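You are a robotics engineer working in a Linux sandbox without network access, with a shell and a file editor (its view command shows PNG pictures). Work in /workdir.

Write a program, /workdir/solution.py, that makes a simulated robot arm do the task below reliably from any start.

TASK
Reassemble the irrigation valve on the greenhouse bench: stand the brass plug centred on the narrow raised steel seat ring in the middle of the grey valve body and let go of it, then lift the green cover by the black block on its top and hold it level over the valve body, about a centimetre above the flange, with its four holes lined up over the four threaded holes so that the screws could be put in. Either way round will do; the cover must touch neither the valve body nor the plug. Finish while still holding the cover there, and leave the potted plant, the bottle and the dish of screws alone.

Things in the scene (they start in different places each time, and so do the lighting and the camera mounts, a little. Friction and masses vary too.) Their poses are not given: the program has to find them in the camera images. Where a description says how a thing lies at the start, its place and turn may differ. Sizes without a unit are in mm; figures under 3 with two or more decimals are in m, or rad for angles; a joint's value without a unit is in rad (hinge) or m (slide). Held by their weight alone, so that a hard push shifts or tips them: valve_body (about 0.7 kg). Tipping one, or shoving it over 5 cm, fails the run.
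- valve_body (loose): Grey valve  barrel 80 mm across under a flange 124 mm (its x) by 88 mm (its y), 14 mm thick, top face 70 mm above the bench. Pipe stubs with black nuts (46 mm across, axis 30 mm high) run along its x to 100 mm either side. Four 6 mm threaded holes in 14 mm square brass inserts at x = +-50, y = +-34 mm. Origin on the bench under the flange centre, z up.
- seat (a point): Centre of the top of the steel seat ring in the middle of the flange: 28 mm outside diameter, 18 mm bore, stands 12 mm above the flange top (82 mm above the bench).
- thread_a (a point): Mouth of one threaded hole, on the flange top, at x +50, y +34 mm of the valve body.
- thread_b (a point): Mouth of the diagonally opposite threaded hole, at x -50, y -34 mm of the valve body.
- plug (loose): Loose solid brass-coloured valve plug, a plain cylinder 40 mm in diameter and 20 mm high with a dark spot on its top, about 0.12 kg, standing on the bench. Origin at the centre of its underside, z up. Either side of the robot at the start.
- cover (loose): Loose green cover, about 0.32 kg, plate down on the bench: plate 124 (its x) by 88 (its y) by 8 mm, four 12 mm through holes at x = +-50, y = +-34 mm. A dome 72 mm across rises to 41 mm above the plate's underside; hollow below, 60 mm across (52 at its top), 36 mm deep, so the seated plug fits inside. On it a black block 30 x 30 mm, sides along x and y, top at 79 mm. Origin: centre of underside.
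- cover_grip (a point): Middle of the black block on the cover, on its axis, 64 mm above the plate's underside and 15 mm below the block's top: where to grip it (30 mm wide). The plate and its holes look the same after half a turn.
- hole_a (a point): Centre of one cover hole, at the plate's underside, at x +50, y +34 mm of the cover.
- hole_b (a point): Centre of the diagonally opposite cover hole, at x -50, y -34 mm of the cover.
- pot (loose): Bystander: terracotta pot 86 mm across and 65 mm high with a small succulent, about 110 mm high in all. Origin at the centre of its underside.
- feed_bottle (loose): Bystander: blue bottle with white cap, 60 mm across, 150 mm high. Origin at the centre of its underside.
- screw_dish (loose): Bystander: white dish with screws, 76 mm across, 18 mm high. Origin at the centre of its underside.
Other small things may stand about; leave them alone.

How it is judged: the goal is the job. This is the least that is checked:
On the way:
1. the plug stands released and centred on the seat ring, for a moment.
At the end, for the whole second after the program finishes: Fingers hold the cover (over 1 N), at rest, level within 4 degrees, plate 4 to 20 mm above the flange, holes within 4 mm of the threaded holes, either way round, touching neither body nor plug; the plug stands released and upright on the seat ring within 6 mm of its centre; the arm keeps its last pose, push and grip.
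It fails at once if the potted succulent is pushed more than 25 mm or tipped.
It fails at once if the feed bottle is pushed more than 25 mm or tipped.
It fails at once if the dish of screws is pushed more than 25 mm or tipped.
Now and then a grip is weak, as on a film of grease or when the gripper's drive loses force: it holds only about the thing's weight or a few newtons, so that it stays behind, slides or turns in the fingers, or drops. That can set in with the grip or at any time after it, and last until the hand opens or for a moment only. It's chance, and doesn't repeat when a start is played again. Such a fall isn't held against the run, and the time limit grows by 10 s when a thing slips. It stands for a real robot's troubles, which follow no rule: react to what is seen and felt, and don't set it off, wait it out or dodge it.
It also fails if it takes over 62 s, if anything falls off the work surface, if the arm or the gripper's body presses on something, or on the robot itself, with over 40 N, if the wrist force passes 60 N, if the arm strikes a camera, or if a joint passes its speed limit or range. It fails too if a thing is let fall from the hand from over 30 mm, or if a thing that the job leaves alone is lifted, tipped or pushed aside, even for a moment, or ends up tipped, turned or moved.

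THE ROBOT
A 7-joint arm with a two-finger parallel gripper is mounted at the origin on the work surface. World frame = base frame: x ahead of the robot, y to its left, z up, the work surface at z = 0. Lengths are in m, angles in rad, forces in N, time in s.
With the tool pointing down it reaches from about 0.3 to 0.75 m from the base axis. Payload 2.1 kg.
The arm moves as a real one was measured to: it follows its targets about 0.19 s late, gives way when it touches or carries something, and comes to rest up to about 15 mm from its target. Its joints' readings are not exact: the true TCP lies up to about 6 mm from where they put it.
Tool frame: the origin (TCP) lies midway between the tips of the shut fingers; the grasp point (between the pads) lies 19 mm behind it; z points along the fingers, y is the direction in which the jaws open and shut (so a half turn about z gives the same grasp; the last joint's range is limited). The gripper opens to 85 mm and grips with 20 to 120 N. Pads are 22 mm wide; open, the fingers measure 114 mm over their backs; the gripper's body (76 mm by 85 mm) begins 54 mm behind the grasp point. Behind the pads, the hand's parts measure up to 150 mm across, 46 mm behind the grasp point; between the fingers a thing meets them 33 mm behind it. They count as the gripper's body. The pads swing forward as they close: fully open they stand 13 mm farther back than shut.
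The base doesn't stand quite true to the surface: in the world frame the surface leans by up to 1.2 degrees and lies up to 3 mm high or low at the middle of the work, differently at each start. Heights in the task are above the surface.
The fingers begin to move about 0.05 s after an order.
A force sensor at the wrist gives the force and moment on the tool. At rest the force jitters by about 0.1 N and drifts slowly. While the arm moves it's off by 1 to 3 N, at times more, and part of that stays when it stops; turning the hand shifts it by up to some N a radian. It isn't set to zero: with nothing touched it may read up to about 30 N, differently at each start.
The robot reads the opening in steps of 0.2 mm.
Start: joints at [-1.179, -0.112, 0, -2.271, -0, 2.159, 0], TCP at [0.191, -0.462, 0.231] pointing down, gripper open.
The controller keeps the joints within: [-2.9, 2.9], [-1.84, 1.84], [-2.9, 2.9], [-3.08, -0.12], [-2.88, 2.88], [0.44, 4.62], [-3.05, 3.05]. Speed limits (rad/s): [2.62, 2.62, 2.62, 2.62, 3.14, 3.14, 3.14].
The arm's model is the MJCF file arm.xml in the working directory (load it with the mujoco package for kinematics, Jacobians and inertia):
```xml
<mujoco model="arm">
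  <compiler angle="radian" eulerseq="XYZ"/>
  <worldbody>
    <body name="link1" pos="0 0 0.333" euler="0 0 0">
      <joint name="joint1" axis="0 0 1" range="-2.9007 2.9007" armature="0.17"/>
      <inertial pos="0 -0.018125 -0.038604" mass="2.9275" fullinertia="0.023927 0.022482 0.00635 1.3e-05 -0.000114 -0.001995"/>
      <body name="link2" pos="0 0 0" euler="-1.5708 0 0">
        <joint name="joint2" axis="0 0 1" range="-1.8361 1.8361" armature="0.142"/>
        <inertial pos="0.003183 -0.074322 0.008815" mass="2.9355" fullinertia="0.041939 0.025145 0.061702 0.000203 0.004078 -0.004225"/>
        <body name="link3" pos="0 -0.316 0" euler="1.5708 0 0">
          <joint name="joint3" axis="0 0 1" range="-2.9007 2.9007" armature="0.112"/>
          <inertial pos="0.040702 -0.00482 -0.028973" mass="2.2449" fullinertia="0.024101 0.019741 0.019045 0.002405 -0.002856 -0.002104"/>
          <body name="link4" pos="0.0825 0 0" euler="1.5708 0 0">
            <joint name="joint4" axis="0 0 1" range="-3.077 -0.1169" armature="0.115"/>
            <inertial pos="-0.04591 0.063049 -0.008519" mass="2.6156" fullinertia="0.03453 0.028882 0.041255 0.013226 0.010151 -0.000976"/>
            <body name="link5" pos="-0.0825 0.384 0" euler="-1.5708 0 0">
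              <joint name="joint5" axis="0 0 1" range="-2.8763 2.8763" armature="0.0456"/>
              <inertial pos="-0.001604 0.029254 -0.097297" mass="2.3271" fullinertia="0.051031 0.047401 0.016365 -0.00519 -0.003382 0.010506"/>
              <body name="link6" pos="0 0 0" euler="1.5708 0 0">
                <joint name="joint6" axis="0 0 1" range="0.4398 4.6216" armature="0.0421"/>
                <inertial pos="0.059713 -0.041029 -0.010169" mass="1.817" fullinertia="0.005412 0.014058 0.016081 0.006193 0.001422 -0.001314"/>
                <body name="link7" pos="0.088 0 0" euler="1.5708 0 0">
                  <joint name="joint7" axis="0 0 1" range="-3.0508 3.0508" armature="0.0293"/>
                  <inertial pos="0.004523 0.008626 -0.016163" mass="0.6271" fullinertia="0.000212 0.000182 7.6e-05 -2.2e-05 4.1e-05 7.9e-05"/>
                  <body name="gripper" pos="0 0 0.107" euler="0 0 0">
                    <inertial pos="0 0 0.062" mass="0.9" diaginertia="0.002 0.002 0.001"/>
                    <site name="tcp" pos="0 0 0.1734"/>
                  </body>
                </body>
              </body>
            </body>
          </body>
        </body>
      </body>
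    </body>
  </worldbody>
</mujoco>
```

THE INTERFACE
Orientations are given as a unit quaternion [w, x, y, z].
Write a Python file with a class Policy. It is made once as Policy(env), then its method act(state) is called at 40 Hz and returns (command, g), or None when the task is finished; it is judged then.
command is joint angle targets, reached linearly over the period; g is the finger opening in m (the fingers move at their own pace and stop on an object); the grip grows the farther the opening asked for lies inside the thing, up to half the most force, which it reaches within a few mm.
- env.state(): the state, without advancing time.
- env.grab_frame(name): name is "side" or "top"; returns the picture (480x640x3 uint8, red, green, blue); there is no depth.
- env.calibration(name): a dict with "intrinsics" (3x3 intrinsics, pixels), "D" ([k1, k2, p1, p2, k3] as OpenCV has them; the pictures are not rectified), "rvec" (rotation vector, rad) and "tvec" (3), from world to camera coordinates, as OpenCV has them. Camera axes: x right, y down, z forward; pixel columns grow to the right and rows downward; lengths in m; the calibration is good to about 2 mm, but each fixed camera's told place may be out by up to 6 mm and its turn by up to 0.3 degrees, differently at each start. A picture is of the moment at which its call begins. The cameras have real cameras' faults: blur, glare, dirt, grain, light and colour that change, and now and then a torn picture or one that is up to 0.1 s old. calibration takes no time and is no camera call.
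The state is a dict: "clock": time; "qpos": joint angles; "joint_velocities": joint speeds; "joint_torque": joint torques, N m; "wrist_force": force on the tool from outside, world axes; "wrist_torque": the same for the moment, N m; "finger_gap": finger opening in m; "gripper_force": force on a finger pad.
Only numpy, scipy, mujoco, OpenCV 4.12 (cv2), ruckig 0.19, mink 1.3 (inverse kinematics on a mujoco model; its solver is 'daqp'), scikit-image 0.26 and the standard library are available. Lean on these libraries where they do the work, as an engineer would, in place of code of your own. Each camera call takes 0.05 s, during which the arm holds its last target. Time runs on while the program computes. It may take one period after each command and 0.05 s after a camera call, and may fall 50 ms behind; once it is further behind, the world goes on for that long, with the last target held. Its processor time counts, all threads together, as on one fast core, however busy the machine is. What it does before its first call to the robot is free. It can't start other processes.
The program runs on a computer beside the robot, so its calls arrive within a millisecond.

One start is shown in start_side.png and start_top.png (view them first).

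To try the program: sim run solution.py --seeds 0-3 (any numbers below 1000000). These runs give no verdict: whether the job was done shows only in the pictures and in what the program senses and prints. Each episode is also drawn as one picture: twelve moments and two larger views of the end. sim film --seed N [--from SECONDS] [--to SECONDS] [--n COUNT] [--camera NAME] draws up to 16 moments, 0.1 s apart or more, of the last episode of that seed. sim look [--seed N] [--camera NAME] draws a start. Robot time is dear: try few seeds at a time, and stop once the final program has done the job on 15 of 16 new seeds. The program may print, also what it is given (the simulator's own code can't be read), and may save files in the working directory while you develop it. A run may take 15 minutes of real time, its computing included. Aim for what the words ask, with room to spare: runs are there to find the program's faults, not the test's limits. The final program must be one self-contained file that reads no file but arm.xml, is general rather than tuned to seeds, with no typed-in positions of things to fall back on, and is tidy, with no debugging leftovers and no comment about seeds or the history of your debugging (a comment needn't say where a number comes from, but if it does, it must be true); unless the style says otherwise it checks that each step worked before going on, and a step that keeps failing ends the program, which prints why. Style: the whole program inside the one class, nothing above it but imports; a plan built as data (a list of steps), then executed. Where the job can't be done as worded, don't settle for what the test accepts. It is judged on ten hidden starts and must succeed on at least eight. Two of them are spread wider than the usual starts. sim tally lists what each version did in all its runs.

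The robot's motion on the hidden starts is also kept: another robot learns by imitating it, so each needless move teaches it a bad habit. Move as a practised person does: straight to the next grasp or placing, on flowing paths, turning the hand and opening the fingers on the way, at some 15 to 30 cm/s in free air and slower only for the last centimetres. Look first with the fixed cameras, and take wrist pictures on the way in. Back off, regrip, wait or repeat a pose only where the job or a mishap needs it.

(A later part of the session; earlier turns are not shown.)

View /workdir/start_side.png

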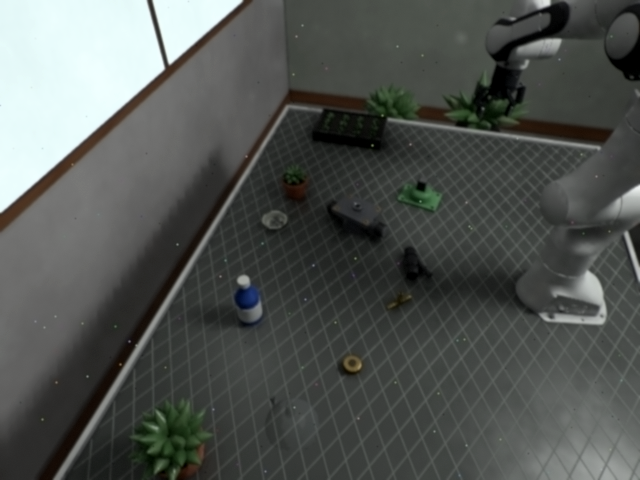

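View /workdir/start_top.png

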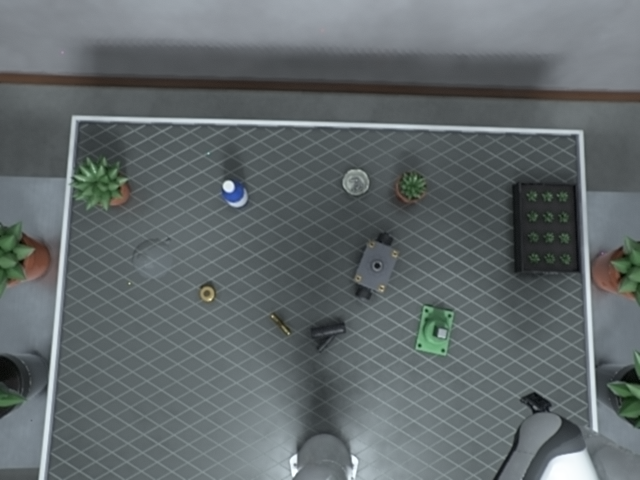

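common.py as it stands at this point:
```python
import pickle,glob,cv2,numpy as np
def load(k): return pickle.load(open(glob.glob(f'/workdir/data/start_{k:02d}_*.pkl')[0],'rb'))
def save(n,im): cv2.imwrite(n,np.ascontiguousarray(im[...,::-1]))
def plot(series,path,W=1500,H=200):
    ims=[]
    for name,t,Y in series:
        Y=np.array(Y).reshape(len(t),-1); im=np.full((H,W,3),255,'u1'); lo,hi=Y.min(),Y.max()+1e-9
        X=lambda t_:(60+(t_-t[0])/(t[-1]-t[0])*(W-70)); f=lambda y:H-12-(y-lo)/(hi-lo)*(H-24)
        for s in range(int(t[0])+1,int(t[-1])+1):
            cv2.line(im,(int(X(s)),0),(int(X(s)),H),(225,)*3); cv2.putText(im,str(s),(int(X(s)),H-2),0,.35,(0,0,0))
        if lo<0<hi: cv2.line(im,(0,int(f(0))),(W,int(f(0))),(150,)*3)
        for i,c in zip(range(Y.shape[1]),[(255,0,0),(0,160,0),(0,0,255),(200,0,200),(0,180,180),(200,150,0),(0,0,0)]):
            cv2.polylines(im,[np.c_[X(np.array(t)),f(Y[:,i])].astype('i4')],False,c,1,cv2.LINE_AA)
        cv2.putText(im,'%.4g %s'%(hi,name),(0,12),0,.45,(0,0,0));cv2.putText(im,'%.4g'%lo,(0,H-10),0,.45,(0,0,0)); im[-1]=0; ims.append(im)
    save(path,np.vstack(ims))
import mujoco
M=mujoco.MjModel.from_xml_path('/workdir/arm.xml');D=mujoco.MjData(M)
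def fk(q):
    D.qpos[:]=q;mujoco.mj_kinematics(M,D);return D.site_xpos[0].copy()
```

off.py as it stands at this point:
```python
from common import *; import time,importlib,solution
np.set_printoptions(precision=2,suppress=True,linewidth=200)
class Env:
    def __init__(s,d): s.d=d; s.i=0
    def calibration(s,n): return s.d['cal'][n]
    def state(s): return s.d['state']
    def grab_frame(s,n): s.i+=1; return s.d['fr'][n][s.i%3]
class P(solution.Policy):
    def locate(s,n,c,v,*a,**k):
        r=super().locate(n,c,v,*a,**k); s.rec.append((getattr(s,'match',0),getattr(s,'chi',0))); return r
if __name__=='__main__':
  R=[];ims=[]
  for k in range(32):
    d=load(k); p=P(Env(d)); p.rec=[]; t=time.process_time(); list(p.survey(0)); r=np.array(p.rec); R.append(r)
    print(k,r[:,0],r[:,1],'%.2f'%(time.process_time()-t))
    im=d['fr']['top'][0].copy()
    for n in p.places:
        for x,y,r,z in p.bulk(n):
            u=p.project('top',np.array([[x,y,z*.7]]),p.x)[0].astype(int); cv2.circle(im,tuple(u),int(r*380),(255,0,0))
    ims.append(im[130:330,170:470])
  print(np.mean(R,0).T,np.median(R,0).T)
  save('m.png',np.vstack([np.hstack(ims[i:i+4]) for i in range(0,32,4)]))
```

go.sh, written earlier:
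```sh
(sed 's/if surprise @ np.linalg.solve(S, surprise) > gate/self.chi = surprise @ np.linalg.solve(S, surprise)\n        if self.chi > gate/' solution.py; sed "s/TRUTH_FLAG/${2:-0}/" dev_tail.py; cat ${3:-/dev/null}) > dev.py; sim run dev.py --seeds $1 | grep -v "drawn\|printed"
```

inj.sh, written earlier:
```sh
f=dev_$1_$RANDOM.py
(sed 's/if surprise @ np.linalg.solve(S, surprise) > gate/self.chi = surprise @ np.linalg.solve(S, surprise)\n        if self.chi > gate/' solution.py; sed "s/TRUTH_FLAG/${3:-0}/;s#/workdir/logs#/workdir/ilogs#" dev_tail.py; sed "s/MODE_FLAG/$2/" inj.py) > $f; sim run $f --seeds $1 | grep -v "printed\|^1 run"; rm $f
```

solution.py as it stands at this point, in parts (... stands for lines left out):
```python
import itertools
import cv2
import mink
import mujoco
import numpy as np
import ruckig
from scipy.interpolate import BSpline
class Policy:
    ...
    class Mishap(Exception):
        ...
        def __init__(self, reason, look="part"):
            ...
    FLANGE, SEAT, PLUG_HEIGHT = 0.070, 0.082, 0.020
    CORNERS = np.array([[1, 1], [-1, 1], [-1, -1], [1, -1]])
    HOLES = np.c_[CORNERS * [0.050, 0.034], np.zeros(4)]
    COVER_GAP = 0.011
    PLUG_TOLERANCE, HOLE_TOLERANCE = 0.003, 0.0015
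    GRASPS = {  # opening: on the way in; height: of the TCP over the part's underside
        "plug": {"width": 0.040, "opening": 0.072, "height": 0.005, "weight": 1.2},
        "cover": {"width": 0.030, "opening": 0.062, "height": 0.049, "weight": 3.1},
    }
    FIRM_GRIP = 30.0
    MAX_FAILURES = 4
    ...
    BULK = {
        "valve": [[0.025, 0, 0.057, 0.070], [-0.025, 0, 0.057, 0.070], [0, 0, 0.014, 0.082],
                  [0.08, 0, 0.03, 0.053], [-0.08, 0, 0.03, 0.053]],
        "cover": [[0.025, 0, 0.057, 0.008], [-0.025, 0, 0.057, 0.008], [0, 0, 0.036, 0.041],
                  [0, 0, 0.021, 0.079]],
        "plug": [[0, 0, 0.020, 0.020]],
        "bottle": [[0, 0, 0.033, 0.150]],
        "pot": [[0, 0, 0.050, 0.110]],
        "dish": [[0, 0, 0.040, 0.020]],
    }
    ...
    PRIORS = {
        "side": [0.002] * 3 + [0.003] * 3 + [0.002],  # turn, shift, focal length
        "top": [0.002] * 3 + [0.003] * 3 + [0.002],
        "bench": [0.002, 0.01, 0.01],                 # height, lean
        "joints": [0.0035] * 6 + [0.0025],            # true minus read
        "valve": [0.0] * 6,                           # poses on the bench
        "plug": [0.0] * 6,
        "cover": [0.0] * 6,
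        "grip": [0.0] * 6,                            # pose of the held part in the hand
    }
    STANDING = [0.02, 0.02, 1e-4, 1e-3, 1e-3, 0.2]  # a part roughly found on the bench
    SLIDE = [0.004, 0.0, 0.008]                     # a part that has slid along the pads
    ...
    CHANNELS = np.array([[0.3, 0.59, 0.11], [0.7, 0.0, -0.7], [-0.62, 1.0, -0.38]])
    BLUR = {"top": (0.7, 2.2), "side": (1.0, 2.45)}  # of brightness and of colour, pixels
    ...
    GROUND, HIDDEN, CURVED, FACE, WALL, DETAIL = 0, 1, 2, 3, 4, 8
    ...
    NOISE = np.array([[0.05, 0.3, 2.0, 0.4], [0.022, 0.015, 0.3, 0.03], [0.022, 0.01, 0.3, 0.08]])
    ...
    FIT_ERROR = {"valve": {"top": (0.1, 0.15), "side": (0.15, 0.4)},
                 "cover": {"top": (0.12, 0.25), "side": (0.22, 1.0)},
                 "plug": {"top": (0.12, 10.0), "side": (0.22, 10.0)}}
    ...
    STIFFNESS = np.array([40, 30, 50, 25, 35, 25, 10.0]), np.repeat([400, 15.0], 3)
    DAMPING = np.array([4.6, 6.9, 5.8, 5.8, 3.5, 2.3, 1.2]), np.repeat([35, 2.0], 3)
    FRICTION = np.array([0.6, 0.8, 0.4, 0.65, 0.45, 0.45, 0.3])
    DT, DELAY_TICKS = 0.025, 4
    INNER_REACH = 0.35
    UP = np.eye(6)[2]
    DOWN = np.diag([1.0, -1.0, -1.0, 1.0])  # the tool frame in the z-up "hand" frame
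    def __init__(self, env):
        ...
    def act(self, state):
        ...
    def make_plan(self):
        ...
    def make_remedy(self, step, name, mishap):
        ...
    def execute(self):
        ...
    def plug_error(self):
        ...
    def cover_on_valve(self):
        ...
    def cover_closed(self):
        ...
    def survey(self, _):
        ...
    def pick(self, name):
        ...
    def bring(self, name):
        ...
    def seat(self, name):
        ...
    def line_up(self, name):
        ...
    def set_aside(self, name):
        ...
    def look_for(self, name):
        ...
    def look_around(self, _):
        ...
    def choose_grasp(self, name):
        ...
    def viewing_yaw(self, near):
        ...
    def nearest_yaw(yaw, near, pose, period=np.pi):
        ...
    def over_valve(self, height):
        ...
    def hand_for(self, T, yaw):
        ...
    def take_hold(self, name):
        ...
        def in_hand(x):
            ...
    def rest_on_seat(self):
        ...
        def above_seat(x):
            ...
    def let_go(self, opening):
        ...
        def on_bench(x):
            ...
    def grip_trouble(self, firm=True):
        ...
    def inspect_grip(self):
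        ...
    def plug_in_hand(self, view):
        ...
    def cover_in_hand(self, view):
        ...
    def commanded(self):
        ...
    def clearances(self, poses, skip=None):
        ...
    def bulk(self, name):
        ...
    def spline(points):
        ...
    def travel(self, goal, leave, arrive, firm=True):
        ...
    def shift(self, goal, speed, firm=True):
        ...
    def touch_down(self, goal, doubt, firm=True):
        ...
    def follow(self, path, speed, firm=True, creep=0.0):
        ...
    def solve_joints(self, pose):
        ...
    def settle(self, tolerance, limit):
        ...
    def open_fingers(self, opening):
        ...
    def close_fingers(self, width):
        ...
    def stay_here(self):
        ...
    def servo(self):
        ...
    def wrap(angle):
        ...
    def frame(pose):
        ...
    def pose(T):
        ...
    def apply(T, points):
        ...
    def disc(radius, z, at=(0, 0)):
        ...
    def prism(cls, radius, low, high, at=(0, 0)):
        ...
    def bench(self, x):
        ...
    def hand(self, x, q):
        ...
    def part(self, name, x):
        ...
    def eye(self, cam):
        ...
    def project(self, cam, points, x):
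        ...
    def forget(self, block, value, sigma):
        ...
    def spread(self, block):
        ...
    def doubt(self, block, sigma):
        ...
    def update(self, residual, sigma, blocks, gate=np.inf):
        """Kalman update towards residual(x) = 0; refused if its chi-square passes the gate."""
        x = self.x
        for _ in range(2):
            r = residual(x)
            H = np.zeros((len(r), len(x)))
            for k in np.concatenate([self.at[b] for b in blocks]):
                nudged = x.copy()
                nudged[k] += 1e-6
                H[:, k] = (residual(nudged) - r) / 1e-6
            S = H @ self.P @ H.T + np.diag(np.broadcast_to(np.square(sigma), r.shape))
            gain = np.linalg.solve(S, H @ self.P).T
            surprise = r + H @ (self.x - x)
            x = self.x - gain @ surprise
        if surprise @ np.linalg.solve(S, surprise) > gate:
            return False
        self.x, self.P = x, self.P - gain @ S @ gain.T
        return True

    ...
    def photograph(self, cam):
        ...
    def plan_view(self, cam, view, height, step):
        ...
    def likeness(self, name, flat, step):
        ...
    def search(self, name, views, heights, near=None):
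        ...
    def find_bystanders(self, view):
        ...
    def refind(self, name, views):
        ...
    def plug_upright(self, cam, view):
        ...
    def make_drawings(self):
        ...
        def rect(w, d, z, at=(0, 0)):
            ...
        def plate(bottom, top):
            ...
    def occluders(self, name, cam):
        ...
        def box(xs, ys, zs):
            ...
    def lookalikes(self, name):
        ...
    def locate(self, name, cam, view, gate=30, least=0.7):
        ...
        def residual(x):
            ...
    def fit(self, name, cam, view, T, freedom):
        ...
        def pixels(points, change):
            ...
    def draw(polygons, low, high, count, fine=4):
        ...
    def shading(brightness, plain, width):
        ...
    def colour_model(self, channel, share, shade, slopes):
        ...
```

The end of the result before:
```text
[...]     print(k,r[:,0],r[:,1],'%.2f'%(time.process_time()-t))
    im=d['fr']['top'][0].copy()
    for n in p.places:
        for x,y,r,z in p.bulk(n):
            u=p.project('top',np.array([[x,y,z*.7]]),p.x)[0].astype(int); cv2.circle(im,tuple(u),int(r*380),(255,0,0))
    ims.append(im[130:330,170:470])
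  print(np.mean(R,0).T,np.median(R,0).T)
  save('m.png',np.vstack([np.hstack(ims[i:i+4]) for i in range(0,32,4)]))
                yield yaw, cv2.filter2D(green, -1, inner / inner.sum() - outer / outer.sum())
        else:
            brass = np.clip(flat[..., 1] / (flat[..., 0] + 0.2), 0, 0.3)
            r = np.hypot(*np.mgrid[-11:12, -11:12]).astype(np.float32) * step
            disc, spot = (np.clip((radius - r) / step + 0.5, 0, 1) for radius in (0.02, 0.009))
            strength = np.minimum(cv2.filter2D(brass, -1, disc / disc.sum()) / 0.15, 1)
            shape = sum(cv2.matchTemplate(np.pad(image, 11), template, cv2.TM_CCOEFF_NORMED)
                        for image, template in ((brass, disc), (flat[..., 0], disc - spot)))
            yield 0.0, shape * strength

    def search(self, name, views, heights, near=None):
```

```bash
cd /workdir && cat > t30.py <<'E'
from common import *; import solution, sol_before_tidy as old, time
from off import Env
for k in range(0,32,4):
    o=[]
    for M in (solution,old):
        p=M.Policy(Env(load(k))); t=time.process_time(); list(p.survey(0)); o.append((p.x,time.process_time()-t))
    print(k,abs(o[0][0]-o[1][0]).max(),o[0][1],o[1][1])
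E
OMP_NUM_THREADS=1 python t30.py && sh go.sh 19 1
```

```text
0 0.0 0.191591258 0.18621292300000003
4 0.0 0.18627442299999997 0.17863719799999989
8 0.0 0.19418332900000013 0.1909118270000001
12 0.0 0.19086825699999999 0.18784655400000005
16 0.0 0.17097378100000005 0.16862339000000004
20 0.0 0.17013762099999985 0.1682880489999996
24 0.0 0.20823313999999993 0.20132318500000013
28 0.0 0.192025707 0.18218127000000006
seed 19: ran (20.12 s, 0.24 s of it while the program computed)
  peaks (forces smoothed over 0.04 s; joint_speed as a share of its limit): {'wrist_N': 7.57, 'joint_speed': 0.31}
      5.99 plug side ok=1 m=0.99 chi=2.7 moved [ 0.81 -1.11  0.6 ] rel [  3.48   1.65 101.37   0.01   0.14 -44.76] grip [-1.17 -4.38  0.  ] F 60
      contact at 83.6
      7.12 plug side ok=1 m=0.98 chi=0.0 moved [-0.11 -0.12 -0.  ] rel [  1.15  -0.58  82.09  -0.01   0.06 -44.71] grip [-0.83 -5.21  0.  ] F 0
      TRUTH plug [ 2.21 -0.69] m=1.00
      12.97 cover side ok=1 m=0.97 chi=2.9 moved [-1.27  0.58 -1.35] rel [ -1.64  -0.85 123.04  -0.22  -0.14   0.22] grip [  0.5  -49.18  89.54] F 60
      14.04 cover side ok=1 m=0.96 chi=0.2 moved [-0.07 -0.13  0.12] rel [ 0.36 -0.11 81.56 -0.02 -0.05 -0.03] grip [  0.67 -49.03  89.55] F 60
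    Done. Estimated: plug 1.6 mm off centre, cover 11.6 mm up, holes within 0.4 mm.
      TRUTH cover xy [-0.66  1.29] gap 12.3 yaw 0.14 m=0.98  worst hole 1.6
    /workdir/logs/1799216146_31998.pkl
1 run
```

```bash
cd /workdir && cat inj.py; bash inj.sh 20 "('cover','end',0.6)" 1; bash inj.sh 21 "('plug','lift',0.5)"
```

```text
class Policy(Policy):
    MODE=MODE_FLAG
    t0=None
    def act(s,st):
        n,where,kind=s.MODE; t=st['clock']
        if s.t0 is None and s.held==n:
            T=s.part(n,s.x); d=np.hypot(*(T[:2,3]-s.x[s.at['valve']][:2])); z=T[2,3]
            if {'lift':True,'mid':d<.26 and z>.06,'edge':d<.075,'near':d<.035,'hover':d<.008,'end':d<.008 and z<.09}[where]: s.t0=t; print('INJECT',s.MODE,'%.2f'%t)
        if s.t0 is not None and kind=='weak' and s.held==n and not getattr(s,'done',0): st=dict(st,gripper_force=8.)
        if s.t0 is not None and s.held is None: s.done=1
        r=super().act(st)
        if r and s.t0 is not None and kind!='weak' and t-s.t0<kind: r=(r[0],s.GRASPS[n]['width']+.003)
        return r
seed 20: ran (28.7 s, 0.75 s of it while the program computed)
  peaks (forces smoothed over 0.04 s; joint_speed as a share of its limit): {'wrist_N': 5.44, 'joint_speed': 0.23}
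      5.76 plug side ok=1 m=0.99 chi=0.3 moved [-0.57 -0.76  0.18] rel [ -2.59  -0.24 100.54  -0.01   0.13 -70.91] grip [-0.32 -3.77  0.  ] F 60
      contact at 80.6
      6.93 plug side ok=1 m=0.99 chi=0.9 moved [-0.13  0.85 -0.04] rel [  0.05   0.98  81.72  -0.01  -0.02 -70.84] grip [-0.92 -2.78 -0.  ] F 0
      TRUTH plug [0.49 0.69] m=0.99
      12.68 cover side ok=1 m=0.99 chi=4.0 moved [ 0.11  2.2  -0.56] rel [  1.44   1.4  122.68  -0.05   0.08  -0.04] grip [ -3.14 -48.81  89.55] F 60
    INJECT ('cover', 'end', 0.6) 13.51
    13.7 s: line_up cover: the grip has gone weak
    14.4 s: set_aside cover: it slipped out of the fingers
      17.51 cover top ok=1 m=0.99 chi=0.2 moved [-1.92  5.02  0.71] rel [ 1.07  4.24 82.76  2.11 -0.62  0.94] grip [ -3.07 -48.83  89.55] F 0
      17.51 cover side ok=1 m=0.99 chi=2.5 moved [  0.2   -1.6  -10.11] rel [ 1.33  2.59 72.42 -1.59  0.21  0.83] grip [ -3.1  -48.56  89.55] F 0
      17.51 cover top ok=1 m=0.99 chi=0.3 moved [-0.25  1.38  7.97] rel [ 1.16  3.88 80.37  1.58 -0.66  0.94] grip [ -3.08 -48.53  89.55] F 0
      17.51 cover side ok=1 m=0.99 chi=1.6 moved [ 0.13 -1.29 -7.84] rel [ 1.32  2.57 72.37 -1.62  0.31  0.82] grip [ -3.1  -48.34  89.55] F 0
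      17.51 cover top ok=1 m=0.99 chi=0.3 moved [-0.21  1.36  7.45] rel [ 1.18  3.85 79.81  1.71 -0.55  0.92] grip [ -3.08 -48.32  89.55] F 0
      17.51 cover side ok=1 m=0.99 chi=1.5 moved [ 0.12 -1.23 -7.28] rel [ 1.32  2.6  72.4  -1.46  0.32  0.81] grip [ -3.1  -48.16  89.55] F 0
      TRUTH plug [0.24 0.94] m=0.00
      22.65 cover side ok=1 m=0.99 chi=0.1 moved [ 0.22  0.06 -0.11] rel [ 0.8  -0.82 80.94 -0.58 -0.17  0.08] grip [  0.53 -48.54  89.55] F 59
      23.20 cover side ok=1 m=0.99 chi=0.1 moved [-0.09  0.    0.07] rel [-0.53  0.14 80.73 -0.23  0.08  0.06] grip [  0.54 -48.46  89.56] F 59
    Done. Estimated: plug 1.0 mm off centre, cover 10.7 mm up, holes within 0.6 mm.
      TRUTH cover xy [-0.65 -0.88] gap 7.6 yaw 0.21 m=0.97  worst hole 1.3
    /workdir/ilogs/1799216186_1760.pkl
seed 20 drawn, picture: /workdir/pics/film_67_20.png
seed 21: ran (17.99 s, 0.37 s of it while the program computed)
  peaks (forces smoothed over 0.04 s; joint_speed as a share of its limit): {'wrist_N': 18.1, 'joint_speed': 0.33}
    INJECT ('plug', 'lift', 0.5) 3.96
    4.2 s: bring plug: the grip has gone weak
      5.06 plug side ok=1 m=0.99 chi=0.1 moved [-4.67  0.19 -0.01] rel [ 125.51 -152.34    0.      0.      0.    -76.76] grip [-0.67 -8.25 -0.  ] F 0
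      8.43 plug side ok=1 m=0.99 chi=1.3 moved [-1.13 -1.65  0.35] rel [ -2.54  -2.42 100.62  -0.     0.03 -68.97] grip [ 1.38 -6.98 -0.  ] F 60
      contact at 80.4
      9.61 plug side ok=1 m=0.99 chi=0.1 moved [-0.23 -0.14  0.  ] rel [ -0.75   0.74  81.77   0.06  -0.17 -68.91] grip [ 0.88 -5.   -0.  ] F 0
      15.33 cover side ok=1 m=0.98 chi=4.5 moved [ 3.21  0.17 -1.92] rel [  1.16   3.39 121.7   -0.04  -0.17   0.09] grip [  3.58 -50.68  -0.02] F 60
      16.49 cover side ok=1 m=0.98 chi=1.5 moved [-0.93  0.01 -0.12] rel [-0.11 -0.62 81.23 -0.04 -0.02 -0.02] grip [  2.95 -50.45  -0.02] F 60
    Done. Estimated: plug 0.9 mm off centre, cover 11.2 mm up, holes within 0.6 mm.
    /workdir/ilogs/1799216210_4903.pkl
seed 21 drawn, picture: /workdir/pics/film_68_21.png
```

```bash
cd /workdir && (cat solution.py; cat <<'E'

Base=Policy
class Policy(Base):
    n=0; last=None
    def act(s,st):
        if s.n==0:
            r=super().act(st)
            if r is not None: s.last=r; return r
            s.T0=s.part('cover',s.x)
        s.n+=1; s.state=st
        if s.n in (2,5,10,20,30,44):
            print(s.n,np.round((s.pose(s.part('cover',s.x))-s.pose(s.T0))*[1e3,1e3,1e3,57,57,57],2),'qd %.4f'%abs(st['joint_velocities']).max(),'dF',np.round(s.force-s.force_in_free_air,2))
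        return s.last if s.n<45 else None
E
) > hold.py; sim run hold.py --seeds 22-23
```

```text
seed 22: ran (20.28 s, 0.21 s of it while the program computed)
  peaks (forces smoothed over 0.04 s; joint_speed as a share of its limit): {'wrist_N': 6.29, 'joint_speed': 0.24}
  printed:
    10.9 s: bring cover: the grip has gone weak
    Done. Estimated: plug 0.7 mm off centre, cover 11.3 mm up, holes within 0.4 mm.
    2 [-0.09 -0.01 -0.1  -0.    0.    0.  ] qd 0.0032 dF [ 0.49 -0.32 -0.07]
    5 [-0.17 -0.01 -0.19 -0.    0.01  0.  ] qd 0.0025 dF [ 0.49 -0.32 -0.07]
    10 [-0.23 -0.01 -0.27 -0.    0.02  0.  ] qd 0.0010 dF [ 0.49 -0.32 -0.07]
    20 [-0.24 -0.01 -0.28 -0.    0.02  0.  ] qd 0.0010 dF [ 0.49 -0.32 -0.07]
    30 [-0.23 -0.03 -0.27 -0.    0.01 -0.  ] qd 0.0010 dF [ 0.49 -0.32 -0.07]
    44 [-0.24 -0.02 -0.28 -0.    0.02  0.  ] qd 0.0009 dF [ 0.49 -0.32 -0.07]
seed 23: ran (17.87 s, 0.24 s of it while the program computed)
  peaks (forces smoothed over 0.04 s; joint_speed as a share of its limit): {'wrist_N': 7.03, 'joint_speed': 0.33}
  printed:
    Done. Estimated: plug 0.8 mm off centre, cover 11.2 mm up, holes within 0.8 mm.
    2 [-0.05  0.09 -0.05  0.02  0.   -0.02] qd 0.0020 dF [0.27 0.56 0.12]
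    5 [-0.07  0.1  -0.07  0.02  0.01 -0.03] qd 0.0010 dF [0.27 0.56 0.12]
    10 [-0.09  0.1  -0.09  0.03  0.01 -0.03] qd 0.0017 dF [0.27 0.56 0.12]
    20 [-0.1   0.11 -0.09  0.03  0.01 -0.03] qd 0.0008 dF [0.27 0.56 0.12]
    30 [-0.09  0.12 -0.08  0.03  0.01 -0.03] qd 0.0011 dF [0.27 0.56 0.12]
    44 [-0.08  0.12 -0.08  0.03  0.01 -0.03] qd 0.0007 dF [0.27 0.56 0.12]
seed 22 drawn, picture: /workdir/pics/film_70_22.png
seed 23 drawn, picture: /workdir/pics/film_70_23.png
2 run
```

```bash
cd /workdir && md5sum solution.py && sim run solution.py --seeds 100-103
```

```text
f917905a0c0540d37e2974532c75769b  solution.py
seed 100: ran (15.07 s, 0.23 s of it while the program computed)
  peaks (forces smoothed over 0.04 s; joint_speed as a share of its limit): {'wrist_N': 6.56, 'joint_speed': 0.41}
  printed:
    Done. Estimated: plug 1.3 mm off centre, cover 11.7 mm up, holes within 0.2 mm.
seed 101: ran (18.07 s, 0.17 s of it while the program computed)
  peaks (forces smoothed over 0.04 s; joint_speed as a share of its limit): {'wrist_N': 5.41, 'joint_speed': 0.3}
  printed:
    Done. Estimated: plug 0.8 mm off centre, cover 11.3 mm up, holes within 0.6 mm.
seed 102: ran (16.27 s, 0.27 s of it while the program computed)
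  peaks (forces smoothed over 0.04 s; joint_speed as a share of its limit): {'wrist_N': 4.87, 'joint_speed': 0.3}
  printed:
    Done. Estimated: plug 2.2 mm off centre, cover 11.4 mm up, holes within 0.4 mm.
seed 103: ran (52.82 s, 1.54 s of it while the program computed)
  peaks (forces smoothed over 0.04 s; joint_speed as a share of its limit): {'wrist_N': 12.27, 'joint_speed': 0.36}
  printed:
    6.8 s: seat plug: the seat was not felt
    14.5 s: pick plug: the fingers closed to 29 mm
    24.8 s: seat plug: the seat was not felt
    32.4 s: pick plug: the fingers closed to 29 mm
    42.6 s: seat plug: the seat was not felt
    50.3 s: pick plug: the fingers closed to 29 mm
    51.5 s: pick plug: the fingers closed to 29 mm
    Giving up: 'pick plug' keeps failing.
seed 100 drawn, picture: /workdir/pics/film_74_100.png
seed 101 drawn, picture: /workdir/pics/film_74_101.png
seed 102 drawn, picture: /workdir/pics/film_74_102.png
seed 103 drawn, picture: /workdir/pics/film_74_103.png
4 run
```

View /workdir/pics/film_74_103.png

```bash
cd /workdir && sim film --seed 103 --from 2 --to 8 --n 12 --camera side; sim look --seed 103 --camera top; sim look --seed 103 --camera side; ls; cat common.py
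```

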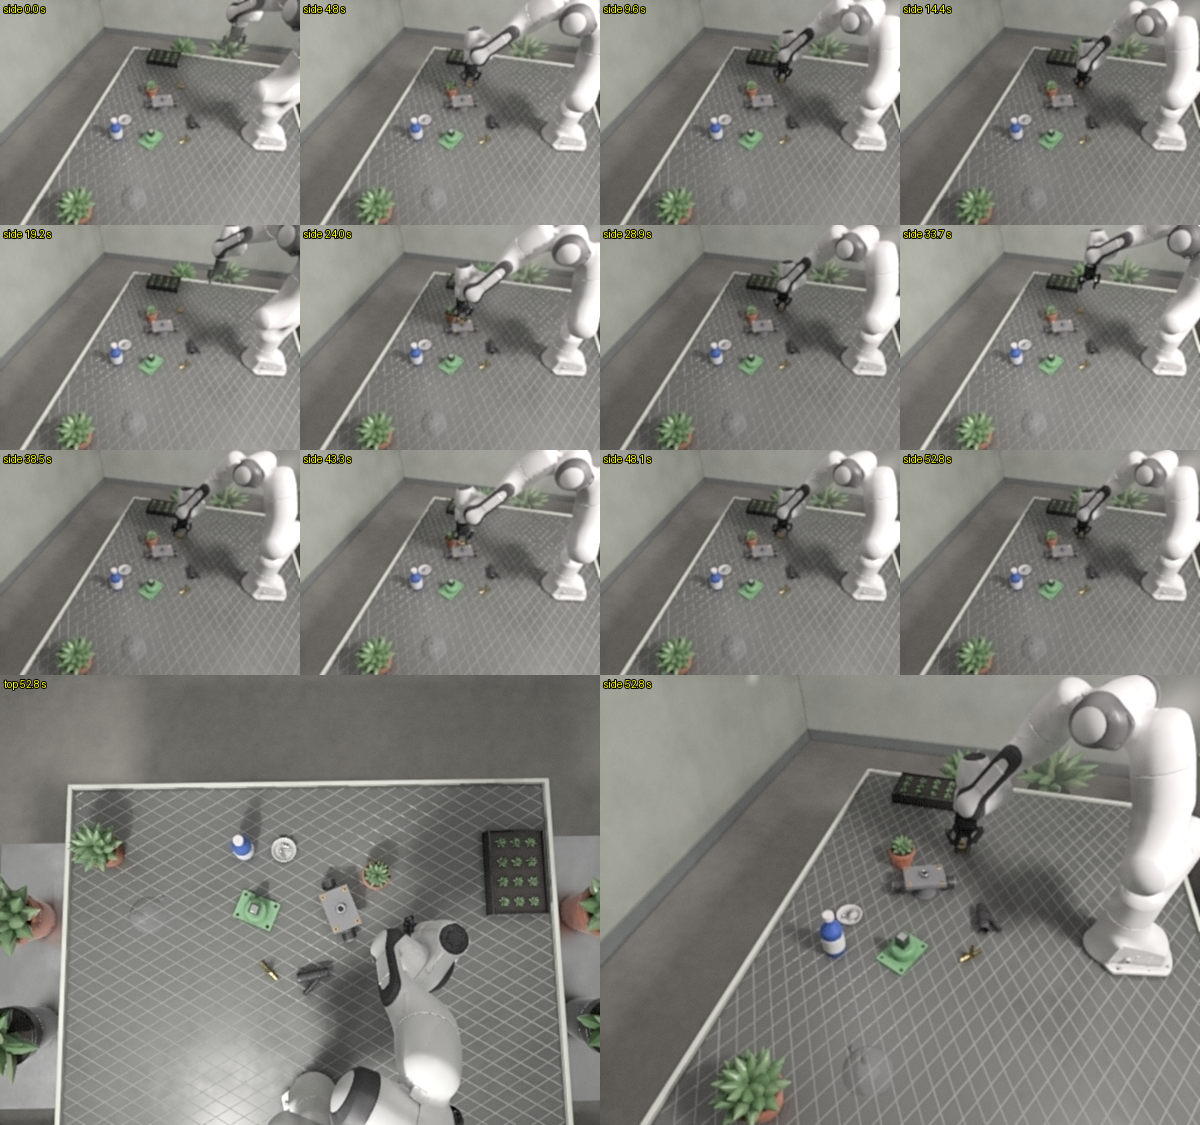

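```text
picture: /workdir/pics/part_0_103.png
picture: /workdir/pics/look_7.png
picture: /workdir/pics/look_8.png
arm.xml
common.py
data
dev.py
dev_tail.py
exp.py
exp_tail.py
go.sh
grab.py
hold.py
ilogs
inj.py
inj.sh
logs
m.png
m2.png
o1
o2
o3
o4
off.py
old
pics
pl.py
rp.py
sol_before_tidy.py
solution.py
start_side.png
start_top.png
sur.npy
sur.py
t1.py
t10.py
t11.py
t12.py
t13.py
t14.py
t15.py
t16.py
t17.py
t18.py
t19.py
t2.py
t20.py
t21.py
t22.py
t3.py
t30.py
t4.py
t5.py
t6.py
t7.py
t8.py
t9.py
tail2.py
vis.py
import pickle,glob,cv2,numpy as np
def load(k): return pickle.load(open(glob.glob(f'/workdir/data/start_{k:02d}_*.pkl')[0],'rb'))
def save(n,im): cv2.imwrite(n,np.ascontiguousarray(im[...,::-1]))
def plot(series,path,W=1500,H=200):
    ims=[]
    for name,t,Y in series:
        Y=np.array(Y).reshape(len(t),-1); im=np.full((H,W,3),255,'u1'); lo,hi=Y.min(),Y.max()+1e-9
        X=lambda t_:(60+(t_-t[0])/(t[-1]-t[0])*(W-70)); f=lambda y:H-12-(y-lo)/(hi-lo)*(H-24)
        for s in range(int(t[0])+1,int(t[-1])+1):
            cv2.line(im,(int(X(s)),0),(int(X(s)),H),(225,)*3); cv2.putText(im,str(s),(int(X(s)),H-2),0,.35,(0,0,0))
        if lo<0<hi: cv2.line(im,(0,int(f(0))),(W,int(f(0))),(150,)*3)
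        for i,c in zip(range(Y.shape[1]),[(255,0,0),(0,160,0),(0,0,255),(200,0,200),(0,180,180),(200,150,0),(0,0,0)]):
            cv2.polylines(im,[np.c_[X(np.array(t)),f(Y[:,i])].astype('i4')],False,c,1,cv2.LINE_AA)
        cv2.putText(im,'%.4g %s'%(hi,name),(0,12),0,.45,(0,0,0));cv2.putText(im,'%.4g'%lo,(0,H-10),0,.45,(0,0,0)); im[-1]=0; ims.append(im)
    save(path,np.vstack(ims))
import mujoco
M=mujoco.MjModel.from_xml_path('/workdir/arm.xml');D=mujoco.MjData(M)
def fk(q):
    D.qpos[:]=q;mujoco.mj_kinematics(M,D);return D.site_xpos[0].copy()
```

View /workdir/pics/part_0_103.png

```bash
cd /workdir && cat > stop.py <<'E'
class Policy(Policy):
    def execute(s):
        for _ in super().execute():
            if s.state['clock']>14.8: return
            yield
E
sh go.sh 103 0 stop.py; cat pl.py
```

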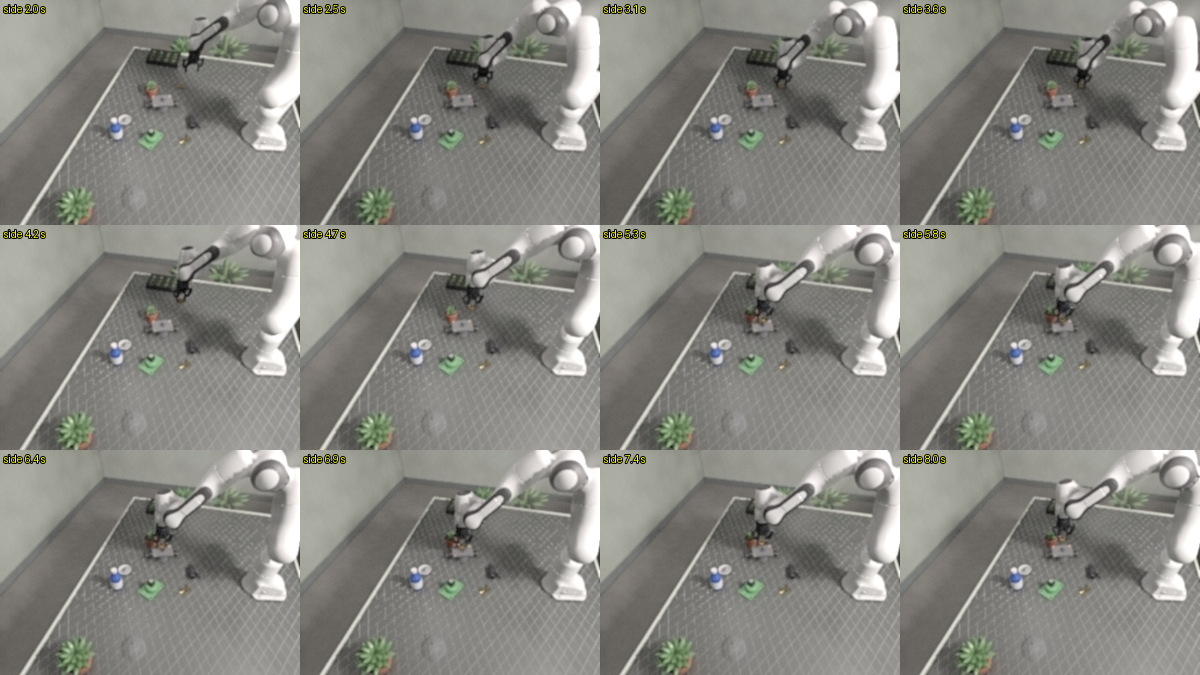

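```text
seed 103: ran (16.11 s, 0.23 s of it while the program computed)
  peaks (forces smoothed over 0.04 s; joint_speed as a share of its limit): {'wrist_N': 11.79, 'joint_speed': 0.34}
      0.23 cover side ok=0 m=0.99 chi=92.5 moved [0. 0. 0.] rel [ 91.71 233.73  -0.01  -0.     0.    46.46] grip [0. 0. 0.] F 0
      0.23 plug side ok=0 m=0.99 chi=90.1 moved [0. 0. 0.] rel [-161.98 -190.33    0.     -0.      0.    -20.01] grip [0. 0. 0.] F 0
      5.53 plug side ok=0 m=0.99 chi=64.6 moved [0. 0. 0.] rel [ -1.16  -0.1   99.49   0.16   0.1  -90.25] grip [-0.53 -4.07  0.  ] F 60
      5.53 plug side ok=1 m=0.99 chi=4.9 moved [ -2.02   3.16 -14.94] rel [ -3.65   3.47  84.64   0.12   0.11 -90.29] grip [ -4.16 -18.51   0.  ] F 60
    6.8 s: seat plug: the seat was not felt
      11.98 plug side ok=1 m=0.99 chi=1.2 moved [-1.22 20.22 -0.26] rel [-157.96 -170.81   -0.     -0.      0.    -89.59] grip [ -3.55 -18.65   0.  ] F 0
    14.5 s: pick plug: the fingers closed to 29 mm
      14.61 plug side ok=1 m=0.97 chi=0.0 moved [-2.95  0.81 -0.03] rel [-160.46 -168.98   -0.     -0.      0.    -89.84] grip [ -3.5  -18.67   0.  ] F 0
    /workdir/logs/1799216354_21930.pkl
1 run
from common import *; import sys
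d=pickle.load(open(sys.argv[1],'rb')); log=d['log']
if len(sys.argv)>2: log=[l for l in log if float(sys.argv[2])<l[0]['clock']<float(sys.argv[3])]
t=np.array([l[0]['clock'] for l in log]); q=np.array([l[0]['qpos'] for l in log]); r=np.array([l[1] for l in log])
F=np.array([l[0]['wrist_force'] for l in log]); X=np.array([fk(x) for x in q])
plot([('pos',t,X),('z',t,X[:,2]),('speed',t,np.linalg.norm(np.gradient(X,t,axis=0),axis=1)),('qd',t,[l[0]['joint_velocities'] for l in log]),('err ref',t,np.clip([fk(a)-fk(b) for a,b in zip(q,r)],-.01,.01)),('F',t,F-F[0]),('gap',t,[[l[0]['finger_gap'],l[0]['gripper_force']/1000] for l in log])],'m2.png')
```

```bash
cd /workdir && cat > t31.py <<'E'
from common import *; import solution,sys
np.set_printoptions(precision=2,suppress=True,linewidth=200)
d=pickle.load(open(sys.argv[1],'rb'))
class Env:
    def calibration(s,n): return d['cal'][n]
    def state(s): return d['looks'][0]['st']
p=solution.Policy(Env())
ims=[]
for L in d['looks'][:8]:
    p.x,p.P,p.state,p.held,p.places=L['x'].copy(),L['P'].copy(),L['st'],L['held'],L['places']
    n,c,v=L['n'],L['c'],L['v'].astype('f4')
    T0=p.part(n,p.x); blocks='grip' if p.held==n else n
    T,m,u=p.fit(n,c,v,T0,np.r_[.01,.01,p.spread(blocks)[2:]])
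    mk=p.drawings[n][1]; a=p.project(c,p.apply(T0,mk),p.x); b=p.project(c,p.apply(T,mk),p.x)
    print(n,c,L['ok'],'m %.3f u %.3f'%(m,u),'px',(b-a).mean(0),(b-a).ravel(),(p.pose(T)-p.pose(T0))*[1e3,1e3,1e3,57,57,57])
    print('    side',p.x[p.at['side']]*1e3,'top',p.x[p.at['top']]*1e3,'bench',p.x[p.at['bench']]*1e3)
    cx,cy=b.mean(0).astype(int); S=5
    im=np.clip(v[cy-35:cy+35,cx-40:cx+40]@np.array([[110,110,110],[150,0,-150],[-60,100,-60]],'f4'),0,255).astype('u1'); im=cv2.resize(im,None,fx=S,fy=S,interpolation=cv2.INTER_CUBIC)
    for TT,col in((T0,(0,0,255)),(T,(255,0,0))):
        for _,pc in p.drawings[n][0]:
            q=((p.project(c,p.apply(TT,pc),p.x)-[cx-40,cy-35]+.5)*S).astype('i4'); cv2.polylines(im,[cv2.convexHull(q)],True,col,1)
    ims.append(im)
save('m.png',np.vstack([np.hstack(ims[:4]),np.hstack(ims[4:8])]))
E
OMP_NUM_THREADS=1 python t31.py logs/1799216354_21930.pkl
```

View /workdir/m.png

```text
valve top True m 0.996 u 0.071 px [-0.47  0.21] [-0.37  0.07 -0.63  0.17 -0.56  0.34 -0.3   0.24] [-0.54  1.26 -0.   -0.    0.   -0.42]
    side [0. 0. 0. 0. 0. 0. 0.] top [0. 0. 0. 0. 0. 0. 0.] bench [0. 0. 0.]
valve side True m 0.781 u 0.101 px [ 0.4 -5.4] [ 0.53 -5.7   0.11 -5.49  0.28 -5.11  0.67 -5.31] [  4.02 -22.18   0.01  -0.01  -0.03  -0.33]
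    side [0. 0. 0. 0. 0. 0. 0.] top [-0.01 -0.01  0.   -0.03  0.01  0.   -0.  ] bench [-0.   -0.02 -0.01]
cover top True m 0.985 u 0.061 px [ 1.94 -0.62] [ 2.31  2.06  4.31 -1.98  1.55 -3.28 -0.4   0.74] [ 1.66 -5.53  0.01 -0.   -0.    7.24]
    side [ 3.16  0.21 -0.03  0.34 -5.88  0.23 -0.12] top [-0.46 -2.2  -0.03 -4.25  0.89  0.59 -0.3 ] bench [ 1.43 -0.13 -2.72]
cover side False m 0.987 u 0.092 px [1.62 6.09] [1.63 6.53 1.87 5.98 1.62 5.67 1.37 6.18] [-8.99 17.37 -0.03  0.01 -0.01 -0.09]
    side [ 3.19  0.21 -0.03  0.34 -5.93  0.23 -0.12] top [-0.45 -2.16 -0.04 -4.17  0.87  0.6  -0.31] bench [ 1.44 -0.15 -2.73]
plug top True m 0.999 u 0.098 px [ 2.31 -0.01] [ 1.77  0.69  3.02  0.55  2.86 -0.7   1.61 -0.57] [-0.08 -6.5   0.    0.   -0.   10.05]
    side [ 3.19  0.21 -0.03  0.34 -5.93  0.23 -0.12] top [-0.45 -2.16 -0.04 -4.17  0.87  0.6  -0.31] bench [ 1.44 -0.15 -2.73]
plug side False m 0.994 u 0.204 px [1.01 5.  ] [ 2.22  5.84  2.2   4.33 -0.19  4.17 -0.18  5.65] [-7.25 24.27 -0.03 -0.   -0.   21.91]
    side [ 3.22  0.22 -0.03  0.36 -5.98  0.23 -0.12] top [-0.45 -2.11 -0.05 -4.08  0.86  0.59 -0.3 ] bench [ 1.46 -0.22 -2.72]
plug side False m 0.991 u 0.165 px [1.02 4.92] [0.98 4.88 1.   4.98 1.06 4.96 1.03 4.86] [-6.63 16.03 -2.77 -0.09  0.03  0.08]
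    side [ 3.22  0.23 -0.03  0.38 -5.99  0.23 -0.12] top [-0.46 -2.1  -0.04 -4.07  0.88  0.59 -0.3 ] bench [ 1.46 -0.23 -2.72]
plug side True m 0.991 u 0.164 px [1.  4.9] [0.98 4.88 1.   4.95 1.01 4.93 0.99 4.86] [-5.25  9.54 -8.63 -0.07  0.03  0.07]
    side [ 3.22  0.23 -0.03  0.38 -5.99  0.23 -0.12] top [-0.46 -2.1  -0.04 -4.07  0.88  0.59 -0.3 ] bench [ 1.46 -0.23 -2.72]
```

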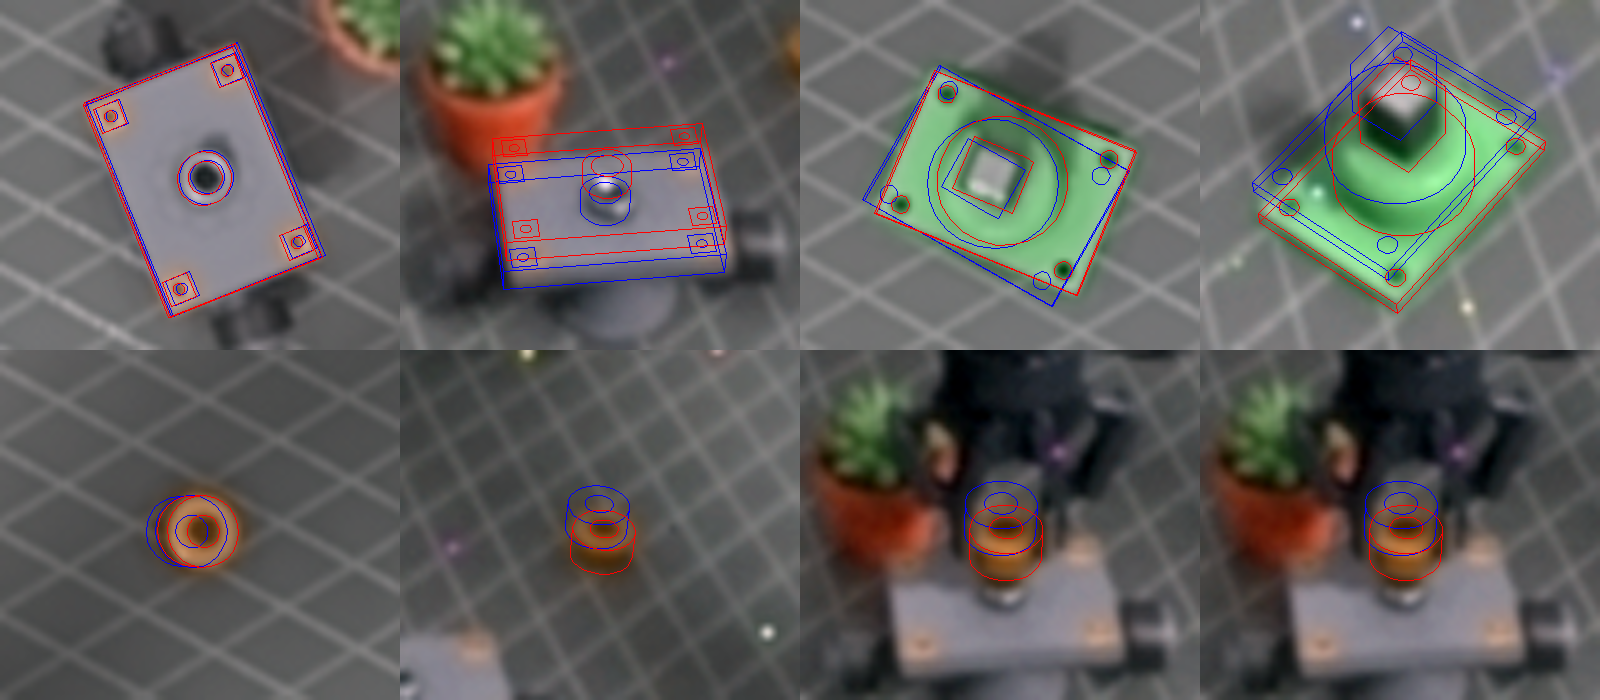

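```bash
cd /workdir && cat grab.py; ls data | head -5; cat t18.py; cat t17.py
```

```text
import numpy as np, pickle, time, os, glob
class Policy:
    def __init__(s, env):
        s.env=env
        d={'cal':{n:env.calibration(n) for n in('side','top')},'fr':{'side':[],'top':[]},'state':env.state()}
        for i in range(4):
            for n in('side','top'): d['fr'][n].append(env.grab_frame(n))
        k=len(glob.glob('/workdir/data/start_*.pkl'))
        pickle.dump(d,open(f'/workdir/data/start_{k:02d}_{os.getpid()}.pkl','wb'))
        print(k,d['cal'],d['state'],env.state()['clock'])
    def act(s,st): return None
exp_0.pkl
exp_1.pkl
start_00_1306.pkl
start_01_1309.pkl
start_02_2368.pkl
from off import *
for n,step in(('valve',.003),('cover',.005),('plug',.003)):
  o=[]
  for k in range(32):
    p=P(Env(load(k))); v=p.photograph('top'); f,g=p.plan_view('top',v,p.drawings[n][1][0,2],step); S=np.max([m for _,m in p.likeness(n,f,step)],0)
    i=np.unravel_index(S.argmax(),S.shape); b=S[i]; S[np.linalg.norm(g-g[i],axis=2)<(.04 if n!='cover' else .08)]=0; o.append(S.max()/b)
  print(n,np.array(o))
from off import Env,load,np,plot,time,cv2,save; import solution
class K(solution.Policy):
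    def follow(s,path,speed,firm=True,creep=0):
        P=path(np.linspace(0,1,200)); s.ik.update(s.trail[-1]+s.x[s.at['joints']]); Q=np.array([s.solve_joints(p) for p in P]); s.paths.append(P)
        s.info.append([P[:,2].max()*1e3,s.clearances(P).min()*1e3,abs(P[-1,5]-P[0,5])]); s.Q.append(Q)
        s.state=dict(s.state,qpos=Q[-1]-s.x[s.at['joints']]); s.stay_here(); yield
        return True
    def inspect_grip(s): pass
    def settle(s,*a): yield
    def close_fingers(s,w): s.state=dict(s.state,finger_gap=w,gripper_force=60); yield
    def open_fingers(s,w): s.opening=w; yield
    def locate(s,n,*a,**k): return super().locate(n,*a,**k) if not s.paths else True
im=np.full((1600,1600,3),255,'u1')
for k in range(32):
    p=K(Env(load(k))); p.paths=[];p.info=[];p.Q=[]; t=time.process_time()
    import io,contextlib
    with contextlib.redirect_stdout(io.StringIO()): list(p.execute())
    I=np.array(p.info)[[0,1,3,4]]; Q=np.concatenate(p.Q)
    print(k,len(p.paths),'zmax',I[:,0].round(),'gap',I[:,1].round(),'turn',I[:,2],'q4min %.2f q7 %.2f q3 %.3f'%(Q[:,3].min(),abs(Q[:,6]).max(),abs(Q[:,2]).max()))
    for P,c in zip(p.paths,[(200,200,200),(255,0,0),(0,0,0),(0,0,255),(0,160,0),(0,0,0)]):
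        cv2.polylines(im,[np.c_[k%4*400+200-P[:,1]*450,k//4*200+180-P[:,2]*450].astype('i4')],False,c,1,cv2.LINE_AA)
save('m.png',im)
```

```bash
cd /workdir && sim run grab.py --seeds 200-247 | grep -c ran; ls data/start_* | wc -l
python - <<'E'
import pickle,numpy as np
E
cat > t32.py <<'E'
# survey quality on all saved starts, plus the failed start
from common import *; import solution,sys
from off import Env
np.set_printoptions(precision=2,suppress=True,linewidth=220)
src=open(sys.argv[1] if len(sys.argv)>1 else 'solution.py').read().replace('if surprise @ np.linalg.solve(S, surprise) > gate','self.chi = surprise @ np.linalg.solve(S, surprise)\n        if self.chi > gate'); g={}; exec(src,g)
class P(g['Policy']):
    def fit(s,*a):
        r=super().fit(*a); s.m=r[1]; s.chi=-1; return r
    def locate(s,n,c,v,*a,**k):
        r=super().locate(n,c,v,*a,**k); s.rec[n[0]+c[0]]=(s.m,s.chi,r); return r
def make(k):
    if isinstance(k,int): p=P(Env(load(k)))
    else:
        d=pickle.load(open(k,'rb')); p=P(Env(dict(cal=d['cal'],state=d['looks'][0]['st']))); ph={c:v.astype('f4') for c,v,_ in d['photos'][:2]}; p.photograph=lambda c:ph[c]
    p.rec={}; return p
if __name__=='__main__':
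  R=[];K=['vt','vs','ct','cs','pt','ps']
  for k in [*range(len(glob.glob('data/start_*'))),'logs/1799216354_21930.pkl']:
    p=make(k)
    try: list(p.survey(0))
    except Exception as e: print(k,'EXC',e); continue
    r=np.array([p.rec[n] for n in K],float); R.append(r)
    if r[:,0].min()<.95 or r[:,1].max()>10 or not r[:,2].all() or not isinstance(k,int): print(k,'m',r[:,0],'chi',r[:,1],r[:,2])
  print(K);print(np.mean(R,0).T,np.median(R,0).T)
E
OMP_NUM_THREADS=1 python t32.py
```

```text
48
80
3 m [0.99 0.89 0.98 0.98 1.   0.99] chi [0.01 0.66 0.11 3.13 0.18 1.5 ] [1. 1. 1. 1. 1. 1.]
4 m [0.96 0.92 0.98 0.99 1.   1.  ] chi [0.01 0.69 0.17 0.2  0.01 0.24] [1. 1. 1. 1. 1. 1.]
14 m [0.98 0.93 0.98 0.98 1.   1.  ] chi [0.   1.16 0.3  0.46 0.03 1.71] [1. 1. 1. 1. 1. 1.]
28 m [0.99 0.98 0.98 0.98 1.   1.  ] chi [ 0.01  0.39  0.24 11.    0.05  1.98] [1. 1. 1. 1. 1. 1.]
34 m [0.95 0.99 0.99 0.98 0.98 0.99] chi [0.01 5.49 0.45 1.3  1.26 3.36] [1. 1. 1. 1. 1. 1.]
38 m [0.99 0.79 0.99 0.99 1.   1.  ] chi [0.02 0.67 0.1  4.07 0.01 1.84] [1. 1. 1. 1. 1. 1.]
41 m [0.99 0.93 0.99 0.99 0.99 1.  ] chi [0.02 0.31 0.07 2.04 0.07 1.08] [1. 1. 1. 1. 1. 1.]
42 m [0.98 0.75 0.98 0.98 0.99 0.99] chi [0.01 0.84 0.44 0.09 0.01 0.55] [1. 1. 1. 1. 1. 1.]
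43 m [0.99 0.82 0.98 0.99 1.   0.99] chi [0.01 2.23 0.22 0.81 0.17 3.08] [1. 1. 1. 1. 1. 1.]
44 m [1.   0.93 0.99 0.99 0.99 1.  ] chi [0.02 1.51 0.04 0.64 0.13 1.04] [1. 1. 1. 1. 1. 1.]
45 m [0.97 0.93 0.99 0.99 0.98 0.99] chi [0.01 2.48 0.05 0.5  0.12 1.42] [1. 1. 1. 1. 1. 1.]
47 m [0.98 0.95 0.99 0.99 1.   0.99] chi [0.01 2.53 0.64 0.39 0.22 0.35] [1. 1. 1. 1. 1. 1.]
48 m [0.99 0.95 0.99 0.99 1.   0.99] chi [0.01 1.38 0.28 3.25 0.04 1.12] [1. 1. 1. 1. 1. 1.]
52 m [0.98 0.94 0.99 0.99 1.   0.99] chi [0.08 0.8  0.21 2.53 0.01 2.34] [1. 1. 1. 1. 1. 1.]
53 m [1.   0.86 0.99 1.   1.   1.  ] chi [0.01 1.71 0.15 0.5  0.18 1.46] [1. 1. 1. 1. 1. 1.]
63 m [0.99 0.95 0.99 0.99 0.99 1.  ] chi [0.   0.76 0.09 3.86 0.01 1.84] [1. 1. 1. 1. 1. 1.]
65 m [0.99 0.89 0.99 0.99 0.99 1.  ] chi [0.03 0.86 0.04 0.74 0.1  4.45] [1. 1. 1. 1. 1. 1.]
66 m [1.   0.92 1.   0.98 1.   1.  ] chi [0.01 0.49 0.01 1.44 0.01 2.81] [1. 1. 1. 1. 1. 1.]
67 m [0.97 0.99 0.95 0.99 0.99 1.  ] chi [0.01 0.53 0.1  6.6  0.04 1.35] [1. 1. 1. 1. 1. 1.]
69 m [0.99 0.91 0.98 0.99 1.   0.99] chi [0.01 4.2  0.4  1.23 0.05 0.78] [1. 1. 1. 1. 1. 1.]
71 m [0.96 0.99 0.86 0.98 0.99 0.98] chi [0.04 2.64 0.16 0.74 0.03 0.69] [1. 1. 1. 1. 1. 1.]
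73 m [0.93 0.7  0.98 0.99 0.99 1.  ] chi [ 0.02 -1.    0.07  0.61  0.09  3.4 ] [1. 0. 1. 1. 1. 1.]
74 m [0.99 0.93 0.99 0.99 1.   0.99] chi [0.01 0.41 0.03 0.92 0.27 0.57] [1. 1. 1. 1. 1. 1.]
75 m [0.99 0.96 0.99 0.98 0.94 0.99] chi [0.01 4.87 0.25 3.75 0.28 0.82] [1. 1. 1. 1. 1. 1.]
78 m [0.93 0.68 0.98 0.99 1.   0.99] chi [ 0.01 -1.    0.14  2.45  0.03  0.46] [1. 0. 1. 1. 1. 1.]
79 m [0.99 0.61 0.95 0.99 0.99 1.  ] chi [ 0.01 -1.    0.4   0.16  0.01  1.19] [1. 0. 1. 1. 1. 1.]
logs/1799216354_21930.pkl m [1.   0.78 0.98 0.99 1.   0.99] chi [ 0.01 10.9   0.48 87.8   0.13 83.61] [1. 1. 1. 0. 1. 0.]
['vt', 'vs', 'ct', 'cs', 'pt', 'ps']
[[0.98 0.94 0.98 0.99 0.99 0.99]
 [0.02 1.97 0.19 2.78 0.14 2.88]
 [1.   0.96 1.   0.99 1.   0.99]] [[0.99 0.97 0.99 0.99 1.   1.  ]
 [0.01 1.57 0.15 1.11 0.08 1.39]
 [1.   1.   1.   1.   1.   1.  ]]
```

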